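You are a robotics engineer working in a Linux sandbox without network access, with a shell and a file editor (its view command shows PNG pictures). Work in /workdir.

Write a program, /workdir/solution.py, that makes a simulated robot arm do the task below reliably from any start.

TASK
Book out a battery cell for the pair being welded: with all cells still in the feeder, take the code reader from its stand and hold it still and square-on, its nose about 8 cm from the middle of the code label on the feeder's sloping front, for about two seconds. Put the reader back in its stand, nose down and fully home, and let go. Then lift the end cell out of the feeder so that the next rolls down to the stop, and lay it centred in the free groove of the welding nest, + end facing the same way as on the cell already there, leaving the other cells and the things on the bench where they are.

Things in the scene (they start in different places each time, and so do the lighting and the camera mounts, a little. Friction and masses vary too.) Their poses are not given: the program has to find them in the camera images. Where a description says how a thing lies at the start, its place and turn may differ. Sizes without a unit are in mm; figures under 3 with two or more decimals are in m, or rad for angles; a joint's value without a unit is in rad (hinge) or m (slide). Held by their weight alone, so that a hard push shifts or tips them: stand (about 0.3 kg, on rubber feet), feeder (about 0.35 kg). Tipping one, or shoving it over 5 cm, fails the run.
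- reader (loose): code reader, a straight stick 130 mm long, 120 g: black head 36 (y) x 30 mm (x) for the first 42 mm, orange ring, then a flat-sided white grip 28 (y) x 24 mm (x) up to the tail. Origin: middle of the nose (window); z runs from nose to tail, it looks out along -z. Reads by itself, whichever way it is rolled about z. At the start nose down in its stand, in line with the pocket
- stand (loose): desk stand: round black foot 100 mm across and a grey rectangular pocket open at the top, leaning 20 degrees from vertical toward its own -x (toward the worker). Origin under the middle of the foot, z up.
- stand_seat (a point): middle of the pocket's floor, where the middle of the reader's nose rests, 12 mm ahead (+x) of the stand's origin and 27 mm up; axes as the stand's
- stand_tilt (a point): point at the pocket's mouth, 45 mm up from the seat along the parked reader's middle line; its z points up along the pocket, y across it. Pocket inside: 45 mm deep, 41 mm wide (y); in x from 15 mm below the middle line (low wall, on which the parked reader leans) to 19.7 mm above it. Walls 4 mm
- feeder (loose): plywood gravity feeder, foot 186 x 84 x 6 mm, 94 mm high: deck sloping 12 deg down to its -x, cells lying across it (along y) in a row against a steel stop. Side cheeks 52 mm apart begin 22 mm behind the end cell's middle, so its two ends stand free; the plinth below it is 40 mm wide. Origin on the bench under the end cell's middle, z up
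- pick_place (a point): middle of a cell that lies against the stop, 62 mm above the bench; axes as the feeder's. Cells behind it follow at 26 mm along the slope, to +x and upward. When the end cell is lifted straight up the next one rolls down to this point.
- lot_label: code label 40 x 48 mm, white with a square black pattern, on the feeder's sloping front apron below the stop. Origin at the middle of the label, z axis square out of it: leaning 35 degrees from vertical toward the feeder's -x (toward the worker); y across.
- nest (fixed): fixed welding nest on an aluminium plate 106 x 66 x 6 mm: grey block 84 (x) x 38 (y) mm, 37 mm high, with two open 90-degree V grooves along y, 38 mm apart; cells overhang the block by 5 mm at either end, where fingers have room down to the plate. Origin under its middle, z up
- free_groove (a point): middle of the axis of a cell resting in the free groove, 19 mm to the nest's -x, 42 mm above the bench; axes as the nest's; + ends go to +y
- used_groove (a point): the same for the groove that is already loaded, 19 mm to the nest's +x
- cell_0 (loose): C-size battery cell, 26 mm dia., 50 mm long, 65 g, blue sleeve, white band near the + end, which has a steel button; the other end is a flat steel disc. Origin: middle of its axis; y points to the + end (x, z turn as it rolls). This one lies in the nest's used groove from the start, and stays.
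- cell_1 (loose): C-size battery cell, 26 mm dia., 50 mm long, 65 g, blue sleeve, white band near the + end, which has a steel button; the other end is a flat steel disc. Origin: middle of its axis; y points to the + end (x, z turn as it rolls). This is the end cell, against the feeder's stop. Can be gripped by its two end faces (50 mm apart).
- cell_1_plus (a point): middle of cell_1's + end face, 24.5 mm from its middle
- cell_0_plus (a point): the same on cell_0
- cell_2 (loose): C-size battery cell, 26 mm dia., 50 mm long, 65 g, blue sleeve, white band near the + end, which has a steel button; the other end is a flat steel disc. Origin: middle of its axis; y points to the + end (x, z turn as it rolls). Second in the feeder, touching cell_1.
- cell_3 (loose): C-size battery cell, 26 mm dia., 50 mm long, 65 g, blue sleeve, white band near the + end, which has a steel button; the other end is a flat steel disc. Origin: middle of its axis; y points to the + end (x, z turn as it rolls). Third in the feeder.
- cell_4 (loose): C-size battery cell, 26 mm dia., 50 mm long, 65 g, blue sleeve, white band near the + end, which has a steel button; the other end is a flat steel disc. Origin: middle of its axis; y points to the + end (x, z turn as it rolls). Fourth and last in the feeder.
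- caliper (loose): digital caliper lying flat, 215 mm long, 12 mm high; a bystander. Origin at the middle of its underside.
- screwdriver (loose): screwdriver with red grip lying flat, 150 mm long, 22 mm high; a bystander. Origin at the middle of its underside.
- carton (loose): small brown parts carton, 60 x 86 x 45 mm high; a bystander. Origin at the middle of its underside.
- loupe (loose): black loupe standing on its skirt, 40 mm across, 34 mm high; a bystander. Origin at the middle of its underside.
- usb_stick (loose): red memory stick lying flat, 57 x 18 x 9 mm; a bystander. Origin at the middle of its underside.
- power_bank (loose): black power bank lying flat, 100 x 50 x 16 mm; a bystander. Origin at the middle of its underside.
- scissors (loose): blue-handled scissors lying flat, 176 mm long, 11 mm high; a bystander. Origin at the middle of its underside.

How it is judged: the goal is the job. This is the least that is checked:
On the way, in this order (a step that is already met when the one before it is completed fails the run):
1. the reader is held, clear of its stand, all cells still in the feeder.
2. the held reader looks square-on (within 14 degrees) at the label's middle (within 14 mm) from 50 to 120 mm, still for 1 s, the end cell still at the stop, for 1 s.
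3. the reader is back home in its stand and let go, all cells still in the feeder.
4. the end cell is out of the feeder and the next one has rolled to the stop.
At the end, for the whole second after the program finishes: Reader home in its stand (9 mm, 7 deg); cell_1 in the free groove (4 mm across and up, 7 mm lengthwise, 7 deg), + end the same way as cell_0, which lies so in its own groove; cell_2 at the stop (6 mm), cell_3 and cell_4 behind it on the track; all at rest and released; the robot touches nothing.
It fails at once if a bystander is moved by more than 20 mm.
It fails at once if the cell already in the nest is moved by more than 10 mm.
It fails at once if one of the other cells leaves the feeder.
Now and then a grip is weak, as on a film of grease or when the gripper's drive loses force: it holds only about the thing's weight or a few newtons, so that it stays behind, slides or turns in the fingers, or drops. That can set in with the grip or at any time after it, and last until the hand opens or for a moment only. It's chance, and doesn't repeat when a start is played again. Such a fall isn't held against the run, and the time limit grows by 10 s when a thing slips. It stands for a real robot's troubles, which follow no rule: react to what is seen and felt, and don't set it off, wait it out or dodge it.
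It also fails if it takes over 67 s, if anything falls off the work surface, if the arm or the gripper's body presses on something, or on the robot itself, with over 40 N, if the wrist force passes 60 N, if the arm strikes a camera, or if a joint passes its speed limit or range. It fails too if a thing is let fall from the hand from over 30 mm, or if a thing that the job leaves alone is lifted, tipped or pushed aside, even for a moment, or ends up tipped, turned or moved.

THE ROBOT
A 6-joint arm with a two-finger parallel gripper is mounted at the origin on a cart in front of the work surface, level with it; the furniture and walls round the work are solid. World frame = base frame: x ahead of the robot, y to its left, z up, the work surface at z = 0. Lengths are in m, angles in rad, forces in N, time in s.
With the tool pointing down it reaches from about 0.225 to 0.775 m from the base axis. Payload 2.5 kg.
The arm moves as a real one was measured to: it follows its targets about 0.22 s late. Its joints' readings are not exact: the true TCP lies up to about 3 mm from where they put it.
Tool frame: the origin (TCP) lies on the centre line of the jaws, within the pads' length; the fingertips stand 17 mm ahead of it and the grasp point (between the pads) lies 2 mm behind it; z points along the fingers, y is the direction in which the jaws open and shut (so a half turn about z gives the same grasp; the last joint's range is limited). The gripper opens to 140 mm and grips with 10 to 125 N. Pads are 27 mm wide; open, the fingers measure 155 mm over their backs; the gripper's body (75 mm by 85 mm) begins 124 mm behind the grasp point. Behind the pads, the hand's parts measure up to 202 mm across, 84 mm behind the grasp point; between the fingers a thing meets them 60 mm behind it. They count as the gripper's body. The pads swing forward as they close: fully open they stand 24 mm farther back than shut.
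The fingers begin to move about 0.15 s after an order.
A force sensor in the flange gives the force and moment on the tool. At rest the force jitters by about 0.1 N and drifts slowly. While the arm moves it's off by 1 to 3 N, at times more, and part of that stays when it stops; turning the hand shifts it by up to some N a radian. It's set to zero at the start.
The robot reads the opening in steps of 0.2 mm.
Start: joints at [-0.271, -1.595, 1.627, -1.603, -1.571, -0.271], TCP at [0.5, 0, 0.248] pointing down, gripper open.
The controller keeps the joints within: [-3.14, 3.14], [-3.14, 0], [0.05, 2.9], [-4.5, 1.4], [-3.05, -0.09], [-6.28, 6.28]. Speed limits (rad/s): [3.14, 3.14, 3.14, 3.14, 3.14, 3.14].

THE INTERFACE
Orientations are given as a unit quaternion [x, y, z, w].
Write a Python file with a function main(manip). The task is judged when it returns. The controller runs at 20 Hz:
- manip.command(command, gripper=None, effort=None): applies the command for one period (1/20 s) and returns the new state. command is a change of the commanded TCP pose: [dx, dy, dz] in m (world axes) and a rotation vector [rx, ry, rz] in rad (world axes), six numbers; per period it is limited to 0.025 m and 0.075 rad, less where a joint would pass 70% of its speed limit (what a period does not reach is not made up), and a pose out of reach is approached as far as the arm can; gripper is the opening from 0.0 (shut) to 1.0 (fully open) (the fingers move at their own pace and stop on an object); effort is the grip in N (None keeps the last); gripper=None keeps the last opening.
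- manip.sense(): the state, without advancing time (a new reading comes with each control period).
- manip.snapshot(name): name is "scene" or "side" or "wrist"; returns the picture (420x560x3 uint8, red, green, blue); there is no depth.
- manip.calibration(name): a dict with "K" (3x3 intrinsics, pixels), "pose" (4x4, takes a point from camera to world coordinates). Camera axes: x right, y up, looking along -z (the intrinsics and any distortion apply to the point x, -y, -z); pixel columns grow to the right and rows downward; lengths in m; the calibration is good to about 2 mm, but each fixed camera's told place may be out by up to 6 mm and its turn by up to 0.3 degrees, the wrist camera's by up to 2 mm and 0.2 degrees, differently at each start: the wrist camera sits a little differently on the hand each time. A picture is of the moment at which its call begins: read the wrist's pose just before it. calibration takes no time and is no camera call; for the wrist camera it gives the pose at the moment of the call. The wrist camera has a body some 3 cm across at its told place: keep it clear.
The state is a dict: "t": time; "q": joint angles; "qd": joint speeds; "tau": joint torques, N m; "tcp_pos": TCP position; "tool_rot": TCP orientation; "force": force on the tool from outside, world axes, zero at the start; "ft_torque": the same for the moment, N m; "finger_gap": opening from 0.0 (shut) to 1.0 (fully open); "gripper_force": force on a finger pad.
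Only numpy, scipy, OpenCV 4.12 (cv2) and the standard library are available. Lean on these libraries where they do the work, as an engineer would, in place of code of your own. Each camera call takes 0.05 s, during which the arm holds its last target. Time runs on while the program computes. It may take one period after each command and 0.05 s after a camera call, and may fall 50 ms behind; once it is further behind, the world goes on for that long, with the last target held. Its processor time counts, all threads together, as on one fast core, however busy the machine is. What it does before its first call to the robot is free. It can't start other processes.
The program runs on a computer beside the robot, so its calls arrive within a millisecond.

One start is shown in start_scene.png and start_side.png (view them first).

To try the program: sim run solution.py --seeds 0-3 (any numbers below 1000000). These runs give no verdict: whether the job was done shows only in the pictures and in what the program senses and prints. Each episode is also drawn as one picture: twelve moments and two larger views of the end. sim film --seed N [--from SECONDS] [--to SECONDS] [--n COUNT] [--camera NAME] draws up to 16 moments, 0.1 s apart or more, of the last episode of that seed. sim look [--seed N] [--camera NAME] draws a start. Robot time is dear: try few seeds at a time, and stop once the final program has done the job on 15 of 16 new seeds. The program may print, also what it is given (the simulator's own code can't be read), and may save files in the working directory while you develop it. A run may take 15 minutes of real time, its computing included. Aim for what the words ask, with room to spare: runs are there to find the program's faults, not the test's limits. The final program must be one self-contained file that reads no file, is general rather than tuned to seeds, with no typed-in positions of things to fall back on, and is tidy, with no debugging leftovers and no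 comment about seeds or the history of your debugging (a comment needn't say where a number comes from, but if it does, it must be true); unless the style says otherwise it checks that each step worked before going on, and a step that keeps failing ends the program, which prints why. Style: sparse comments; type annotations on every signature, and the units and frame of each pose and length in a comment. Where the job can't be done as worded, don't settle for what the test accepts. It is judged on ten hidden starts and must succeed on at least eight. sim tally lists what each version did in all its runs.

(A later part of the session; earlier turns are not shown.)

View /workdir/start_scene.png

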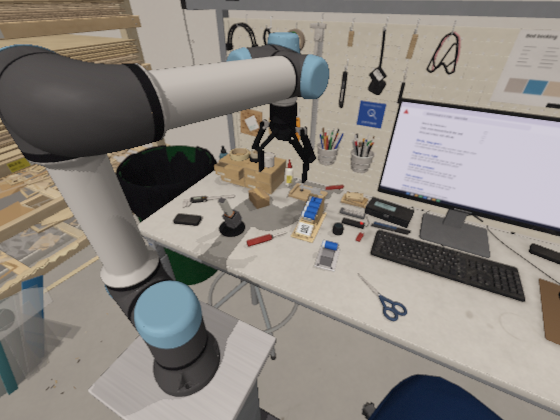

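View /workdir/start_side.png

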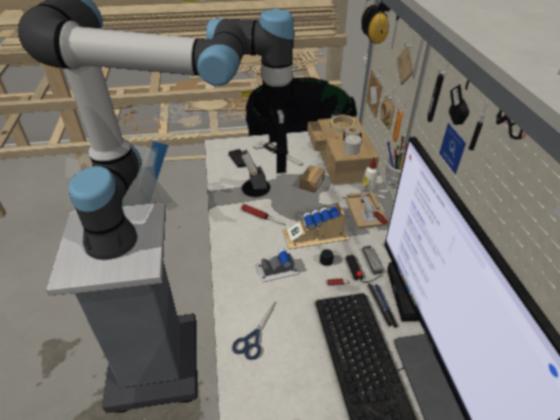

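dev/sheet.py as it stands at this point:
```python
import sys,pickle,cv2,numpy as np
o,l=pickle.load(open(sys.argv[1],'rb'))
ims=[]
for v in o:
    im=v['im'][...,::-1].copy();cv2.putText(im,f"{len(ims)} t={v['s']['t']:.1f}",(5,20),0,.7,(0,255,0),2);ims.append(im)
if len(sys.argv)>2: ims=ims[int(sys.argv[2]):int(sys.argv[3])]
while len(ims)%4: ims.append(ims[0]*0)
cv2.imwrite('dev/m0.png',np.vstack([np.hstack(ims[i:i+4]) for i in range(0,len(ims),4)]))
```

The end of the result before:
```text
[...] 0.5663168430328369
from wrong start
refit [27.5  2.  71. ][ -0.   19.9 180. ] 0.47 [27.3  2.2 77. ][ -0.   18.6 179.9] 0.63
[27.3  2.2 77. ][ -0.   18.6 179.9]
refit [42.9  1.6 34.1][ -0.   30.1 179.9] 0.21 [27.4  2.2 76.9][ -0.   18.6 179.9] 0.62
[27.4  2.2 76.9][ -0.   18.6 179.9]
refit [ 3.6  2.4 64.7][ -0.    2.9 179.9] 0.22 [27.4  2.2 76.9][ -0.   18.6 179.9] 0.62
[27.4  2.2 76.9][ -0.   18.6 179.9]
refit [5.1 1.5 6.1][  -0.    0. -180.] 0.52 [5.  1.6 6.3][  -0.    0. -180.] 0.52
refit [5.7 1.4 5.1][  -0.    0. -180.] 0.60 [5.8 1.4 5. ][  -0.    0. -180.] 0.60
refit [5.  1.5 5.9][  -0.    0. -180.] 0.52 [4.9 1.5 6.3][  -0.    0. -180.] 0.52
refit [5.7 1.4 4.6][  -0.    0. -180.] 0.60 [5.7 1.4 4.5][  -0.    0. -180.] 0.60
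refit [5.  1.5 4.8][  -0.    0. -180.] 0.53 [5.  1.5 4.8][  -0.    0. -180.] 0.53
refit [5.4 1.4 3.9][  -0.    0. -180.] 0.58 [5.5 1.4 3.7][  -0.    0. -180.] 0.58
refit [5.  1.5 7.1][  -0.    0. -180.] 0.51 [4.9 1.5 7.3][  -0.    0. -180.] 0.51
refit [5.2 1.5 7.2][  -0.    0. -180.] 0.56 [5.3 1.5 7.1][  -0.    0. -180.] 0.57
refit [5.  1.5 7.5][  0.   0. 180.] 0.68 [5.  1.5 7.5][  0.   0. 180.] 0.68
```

```bash
cd /workdir; sim run dev/try.py --seeds 0,8,9,15
```

```text
seed 0: ran (40.36 s, 0.86 s of it while the program computed)
  peaks (forces smoothed over 0.04 s; joint_speed as a share of its limit): {'wrist_N': 19.89, 'joint_speed': 0.35}
  printed:
    dev/log/20585_a034.pkl
    survey [ 406.6 -216.8   -0.1][-17.9   0.    0. ] 0.45 [543.5  46.8  -0. ][13.7  0.   0. ] 0.57 [437.3 233.1  -0.1][12.9  0.   0. ] 0.66
    nest [ 405.5 -216.6   -0. ][-17.7   0.    0. ] 0.41
    feeder [545.3  45.    0.8][13.8  0.   0. ] 0.56
    stand [440.5 231.2  -0. ][13.3  0.   0. ] 0.67
    updated [0.  0.1 0. ][-0.3  0.   0. ] 0.63
    parked [-0.9  0.1  0.3][-0.1  0.   0.2] 0.67
    take [29.   1.6 78.8][   0.    19.9 -179.8] 0.65 t=9.5 f=30.9
    updated [0.5 0.2 0.2][0.2 0.  0. ] 0.60
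    read [-0.7  0.1 80.1][-0.1  0.  -0.1] 0.00 t=15.2
    updated [ 0.1 -0.   0. ][-0.1  0.   0. ] 0.67
    nose [1.2 0.  0.3][0. 0. 0.] 1.00
    updated [-0.2  0.   0. ][0.1 0.  0. ] 0.63
    parked [-0.  -0.2  0.9][-0.1 -1.6  0.2] 0.63
    updated [-0.1 -0.5  0.8][-0.2  0.   0. ] 0.56
    take [5.4 1.4 5.3][  -0.   -0. -180.] 0.50 t=28.6 f=29.6
    refit [5.8 1.4 5.1][  -0.   -0. -180.] 0.59 [5.8 1.4 4.9][  -0.   -0. -180.] 0.60
    refit [5.4 1.5 6.1][  -0.   -0. -180.] 0.56 [5.3 1.5 6.2][  -0.   -0. -180.] 0.57
    refit [5.3 1.5 6.2][  -0.   -0. -180.] 0.67 [5.2 1.5 6.3][  -0.   -0. -180.] 0.67
    updated [ 0.8 -0.4  0.2][-0.  0.  0.] 0.47
    laid [0.  0.  1.5][ 0. -0. -0.] 0.00
    updated [-0.6  0.2  0.1][0.2 0.  0. ] 0.38
    final [0.1 0.3 0. ][-0.6  0.   0. ] 0.65
    Done: label read, reader home, cell in the nest, next cell at the stop.
seed 8: ran (37.4 s, 0.6 s of it while the program computed)
  peaks (forces smoothed over 0.04 s; joint_speed as a share of its limit): {'wrist_N': 18.91, 'joint_speed': 0.38}
  printed:
    dev/log/20585_edb9.pkl
    survey [ 419.9 -154.8   -0.1][-9.1  0.   0. ] 0.45 [515.9 -25.1  -0.1][8.7 0.  0. ] 0.53 [450.2 128.2  -0.3][-2.2  0.   0. ] 0.68
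    nest [ 420.4 -154.1    0. ][-9.1  0.   0. ] 0.46
    feeder [517.3 -25.4   0.7][8.9 0.  0. ] 0.54
    stand [451.8 127.9  -0.2][-2.3  0.   0. ] 0.66
    updated [ 0.  -0.  -0.1][0.3 0.  0. ] 0.62
    parked [-0.7  0.1  0.4][-0.1 -0.  -0. ] 0.62
    take [28.8  0.8 79. ][  -0.    19.9 -179.9] 0.66 t=8.7 f=30.2
    updated [0.2 0.1 0.5][0. 0. 0.] 0.59
    read [-0.6  0.  79.7][-0.  0. -0.] 0.00 t=14.2
    updated [0.2 0.1 0. ][-0.1  0.   0. ] 0.65
    nose [1.1 0.  0.4][0. 0. 0.] 1.00
    updated [-0.3 -0.1 -0.1][-0.  0.  0.] 0.61
    parked [-0.2 -0.2  0.9][-0.1 -1.2  0. ] 0.60
    updated [ 0.3 -0.1  0.7][-0.1  0.   0. ] 0.54
    take [5.5 0.3 5.3][  -0.   -0. -180.] 0.53 t=27.2 f=29.6
    refit [5.8 0.4 7.6][  -0.   -0. -180.] 0.64 [5.8 0.3 7.7][  -0.   -0. -180.] 0.64
    refit [5.4 0.4 8.4][  -0.   -0. -180.] 0.65 [5.3 0.4 8.8][  -0.   -0. -180.] 0.66
    refit [5.2 0.4 8.9][  -0.   -0. -180.] 0.65 [5.1 0.4 9.2][  -0.   -0. -180.] 0.66
    updated [0.4 0.1 0.2][-0.2  0.   0. ] 0.50
    laid [ 0.1 -0.   3.8][ 0. -0. -0.] 0.00
    updated [-0.5  0.   0.1][0.2 0.  0. ] 0.38
    final [ 0.1 -0.1  0.1][-0.4  0.   0. ] 0.68
    Done: label read, reader home, cell in the nest, next cell at the stop.
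seed 9: ran (41.97 s, 0.82 s of it while the program computed)
  peaks (forces smoothed over 0.04 s; joint_speed as a share of its limit): {'wrist_N': 15.06, 'joint_speed': 0.35}
  printed:
    dev/log/20585_b0d0.pkl
    survey [ 425.3 -253.    -0. ][-17.   0.   0.] 0.48 [575.1  14.7   0. ][8.5 0.  0. ] 0.55 [469.9 294.   -0. ][14.8  0.   0. ] 0.60
    nest [ 423.7 -252.4    0.2][-16.6   0.    0. ] 0.45
    feeder [575.9  14.    0.7][8.6 0.  0. ] 0.55
    stand [472.5 292.9   0.2][15.2  0.   0. ] 0.60
    updated [ 0.1  0.  -0. ][-0.1  0.   0. ] 0.58
    parked [-1.1  0.1  0.2][179.9   0.   -0.1] 0.57
    take [28.7  2.2 79.1][   0.    19.9 -179.9] 0.61 t=9.8 f=32.1
    updated [0.7 0.2 0.5][0.1 0.  0. ] 0.56
    read [-1.   0.1 79.9][-0.1  0.  -0.1] 0.00 t=16.0
    updated [0.2 0.1 0. ][-0.1  0.   0. ] 0.59
    nose [1.1 0.  0.2][0. 0. 0.] 1.00
    updated [-0.3 -0.2 -0. ][0.1 0.  0. ] 0.58
    parked [-0.6  0.1  0.4][-0.1 -0.9  0.2] 0.55
    updated [-0.4 -0.3  0.7][-0.1  0.   0. ] 0.56
    take [5.1 1.8 5.4][  -0.   -0. -180.] 0.49 t=30.2 f=29.7
    refit [5.5 1.8 5.5][  -0.   -0. -180.] 0.56 [5.5 1.8 5.5][  -0.   -0. -180.] 0.56
    refit [4.8 1.9 7. ][  -0.   -0. -180.] 0.63 [4.8 1.9 7. ][  -0.   -0. -180.] 0.63
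    refit [4.8 1.9 6.5][  -0.   -0. -180.] 0.61 [4.8 1.9 6.5][  -0.   -0. -180.] 0.61
    updated [0.2 0.1 0.4][-0.1  0.   0. ] 0.49
    laid [0. 0. 1.][ 0. -0. -0.] 0.00
    updated [-0.1  0.1  0.3][0. 0. 0.] 0.38
    final [0.  0.  0.1][-0.2  0.   0. ] 0.63
    Done: label read, reader home, cell in the nest, next cell at the stop.
seed 15: ran (43.43 s, 0.97 s of it while the program computed)
  peaks (forces smoothed over 0.04 s; joint_speed as a share of its limit): {'wrist_N': 11.32, 'joint_speed': 0.35}
  printed:
    dev/log/20586_c98e.pkl
    survey [0. 0. 0.][0. 0. 0.] 0.00 [501.2 -82.5   0.2][-2.4  0.   0. ] 0.50 [401.5 134.5  -0.2][-7.3  0.   0. ] 0.60
    survey [0. 0. 0.][0. 0. 0.] 0.00 [501.2 -82.5   0.2][-2.4  0.   0. ] 0.50 [401.5 134.5  -0.2][-7.3  0.   0. ] 0.60
    survey [0. 0. 0.][0. 0. 0.] 0.00 [501.2 -82.5   0.2][-2.4  0.   0. ] 0.50 [401.5 134.5  -0.2][-7.3  0.   0. ] 0.60
    survey [ 404.7 -328.4   -0.1][-8.1  0.   0. ] 0.45 [501.2 -82.5   0.2][-2.4  0.   0. ] 0.50 [401.5 134.5  -0.2][-7.3  0.   0. ] 0.60
    nest [ 405.1 -328.5    0.2][-8.  0.  0.] 0.42
    feeder [502.6 -83.2   1.1][-2.2  0.   0. ] 0.55
    stand [404.4 133.8   0. ][-7.2  0.   0. ] 0.61
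    updated [0.  0.1 0.2][-0.8  0.   0. ] 0.52
    parked [-1.  -0.1  0.3][0.1 0.2 0.2] 0.62
    take [29.2 -0.1 79. ][ -0.   19.9 180. ] 0.64 t=13.2 f=29.7
    updated [ 0.3 -0.   0.5][0.2 0.  0. ] 0.59
    read [-0.6  0.3 79.7][-0.1  0.  -0.1] 0.00 t=18.9
    updated [ 0.3 -0.   0.2][-0.3  0.   0. ] 0.54
    nose [1.2 0.  0.2][0. 0. 0.] 1.00
    updated [-0.4 -0.1  0.1][0.3 0.  0. ] 0.52
    parked [-0.5  0.7  0.5][ 0.2 -0.8  0.2] 0.62
    updated [ 0.3 -0.4  0.9][-0.2  0.   0. ] 0.55
    take [ 5.5 -1.   5.5][   0.   -0. -180.] 0.53 t=32.6 f=29.4
    refit [ 6.1 -1.   7.7][   0.   -0. -180.] 0.59 [ 6.1 -1.   7.7][   0.   -0. -180.] 0.59
    refit [ 5.8 -1.   8.4][   0.   -0. -180.] 0.65 [ 5.8 -1.   8.4][   0.   -0. -180.] 0.65
    refit [ 5.5 -0.9  9. ][   0.   -0. -180.] 0.67 [ 5.5 -1.   8.9][   0.   -0. -180.] 0.67
    updated [ 0.8 -0.3  0.4][-0.1  0.   0. ] 0.47
    laid [-0.2 -0.   4.2][-0.  0. -0.] 0.00
    updated [-0.5  0.2  0.4][0.3 0.  0. ] 0.37
    final [-0.2  0.3  0.1][ 0. -0.  0.] 0.60
    Done: label read, reader home, cell in the nest, next cell at the stop.
seed 0 drawn, picture: /workdir/pics/film_11_0.png
seed 8 drawn, picture: /workdir/pics/film_11_8.png
seed 9 drawn, picture: /workdir/pics/film_11_9.png
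seed 15 drawn, picture: /workdir/pics/film_11_15.png
4 run
```

View /workdir/pics/film_11_15.png

```bash
cd /workdir; python3 - <<'E'
import pickle,numpy as np
np.set_printoptions(precision=1,suppress=True)
for f in('20585_a034','20586_c98e'):
  o,l=pickle.load(open(f'dev/log/{f}.pkl','rb'))
  print([round(v['s']['t'],1) for v in o])
  F=np.array([np.linalg.norm(s['force']) for s in l])
  for i,s in enumerate(l):
    if F[max(0,i-1):i+2].max()>5.5: print(round(s['t'],2),s['tcp_pos']*1e3,s['force'],round(s['finger_gap']*140,1),round(s['gripper_force'],1))
E
python3 dev/sheet.py dev/log/20586_c98e.pkl 0 8
```

View /workdir/dev/m0.png

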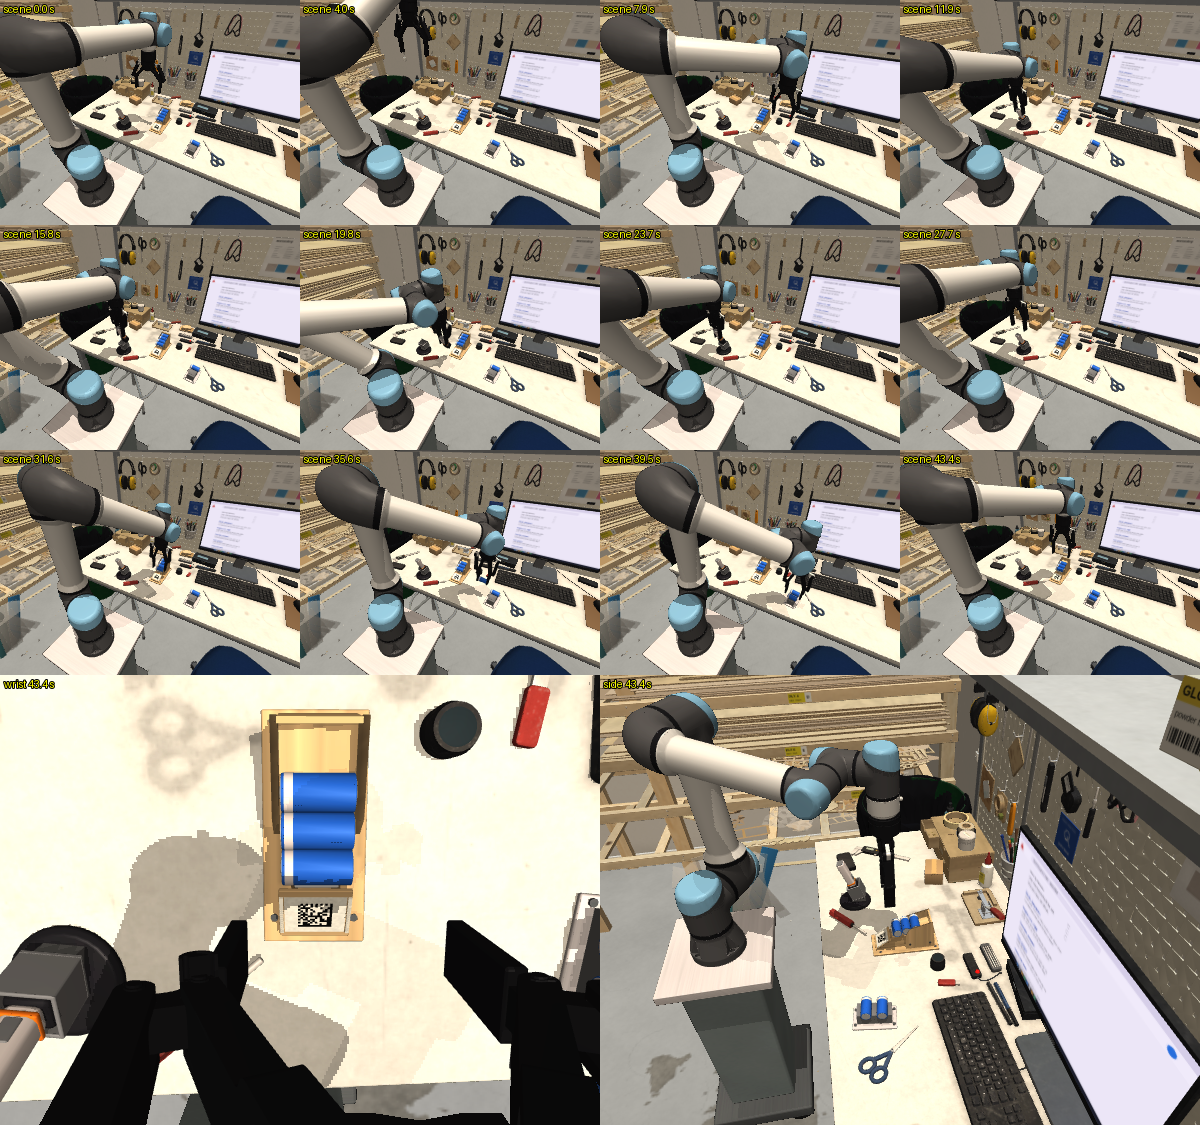

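```text
[1.2, 3.4, 5.1, 6.5, 6.6, 9.5, 10.2, 11.2, 13.2, 13.3, 13.6, 13.8, 13.9, 14.2, 14.3, 14.6, 14.8, 14.9, 15.2, 17.4, 18.4, 22.4, 24.1, 25.8, 28.6, 29.3, 30.5, 33.2, 37.2, 39.0]
22.1 [424.4 229.4 106.6] [-2.7  0.4  0. ] 27.6 30.7
22.15 [424.6 229.5 106.4] [-6.4 -0.2  8.3] 27.6 31.5
22.2 [424.7 229.5 106.4] [-8.6 -0.9 13.9] 27.6 32.0
22.25 [424.7 229.5 106.4] [-9.2 -1.2 13.4] 27.6 32.2
22.3 [424.6 229.5 106.5] [-6.9 -0.5  8.5] 27.6 31.8
22.35 [424.6 229.5 106.5] [-5.3  0.1  4.7] 27.6 31.4
22.4 [424.5 229.5 106.5] [-4.2  0.2  2.4] 27.6 31.1
28.45 [540.9  43.7  68.9] [-2.4  0.5  0. ] 62.2 0.0
28.5 [540.9  43.7  68.9] [-3.9  5.1  0.9] 49.6 0.6
28.55 [541.   43.6  69. ] [-3.6 -0.1  3.5] 47.7 29.6
28.6 [541.   43.6  69. ] [-3.6 -0.1  4.2] 47.7 29.6
28.65 [541.   43.6  69. ] [-3.6 -0.4  4.2] 47.7 29.6
28.75 [541.   43.6  69. ] [-4.1 -0.2  4.1] 47.7 29.6
28.8 [541.   43.6  69.1] [-3.2 -0.2  3. ] 47.7 29.6
35.11 [ 383.3 -208.3   49.1] [ 3.2 -0.7 -0.3] 47.6 29.8
35.16 [ 383.4 -208.4   48.9] [0.  1.8 9.7] 47.7 30.7
35.21 [ 383.4 -208.5   48.8] [-3.6  5.  18.5] 47.7 31.4
35.26 [ 383.4 -208.5   48.8] [-4.   4.9 18.8] 47.7 31.5
35.31 [ 383.4 -208.4   48.9] [-2.2  3.2 11.6] 47.7 30.8
35.36 [ 383.4 -208.4   48.9] [-0.2  1.7  6.8] 47.7 30.4
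35.41 [ 383.4 -208.4   48.9] [0.9 0.7 3.5] 47.6 30.1
[1.2, 2.6, 3.8, 5.4, 7.2, 8.7, 10.2, 10.3, 13.2, 14.0, 14.9, 16.9, 17.1, 17.3, 17.5, 17.7, 17.9, 18.1, 18.3, 18.5, 18.7, 18.9, 21.2, 22.2, 26.2, 28.0, 29.7, 32.6, 33.2, 34.3, 36.9, 40.3, 42.1]
25.98 [388.6 136.1 106.9] [-1.  -0.2  3.1] 27.6 29.7
26.02 [388.7 136.1 106.8] [-4.8 -0.2 11.1] 27.6 30.4
26.07 [388.8 136.1 106.8] [-5.4 -0.4 11.8] 27.6 30.6
26.12 [388.7 136.1 106.8] [-3.5 -0.2  7. ] 27.6 30.2
26.18 [388.6 136.1 106.9] [-1.4 -0.   3.5] 27.6 29.9
32.38 [498.1 -83.3  69.7] [ 0.1 -0.2  0.4] 62.2 0.0
32.42 [498.1 -83.3  69.6] [-1.2 -6.6  1. ] 49.6 0.2
32.48 [498.2 -83.3  69.8] [-1.9  1.1  5.5] 47.7 29.4
32.52 [498.2 -83.3  69.8] [-2.   1.1  6. ] 47.7 29.4
32.58 [498.2 -83.3  69.8] [-2.   1.3  5.8] 47.7 29.4
32.67 [498.2 -83.3  69.8] [0.  0.4 0.7] 48.0 22.7
38.38 [ 381.5 -326.4   52.2] [-1.3  0.3  3. ] 47.3 34.7
38.42 [ 381.4 -326.4   52.1] [-2.6  1.1  5.4] 47.3 34.9
38.48 [ 381.4 -326.5   52.1] [-2.7  1.7  6.3] 47.3 35.0
38.52 [ 381.4 -326.4   52.1] [-1.7  0.6  2.9] 47.3 34.8
```

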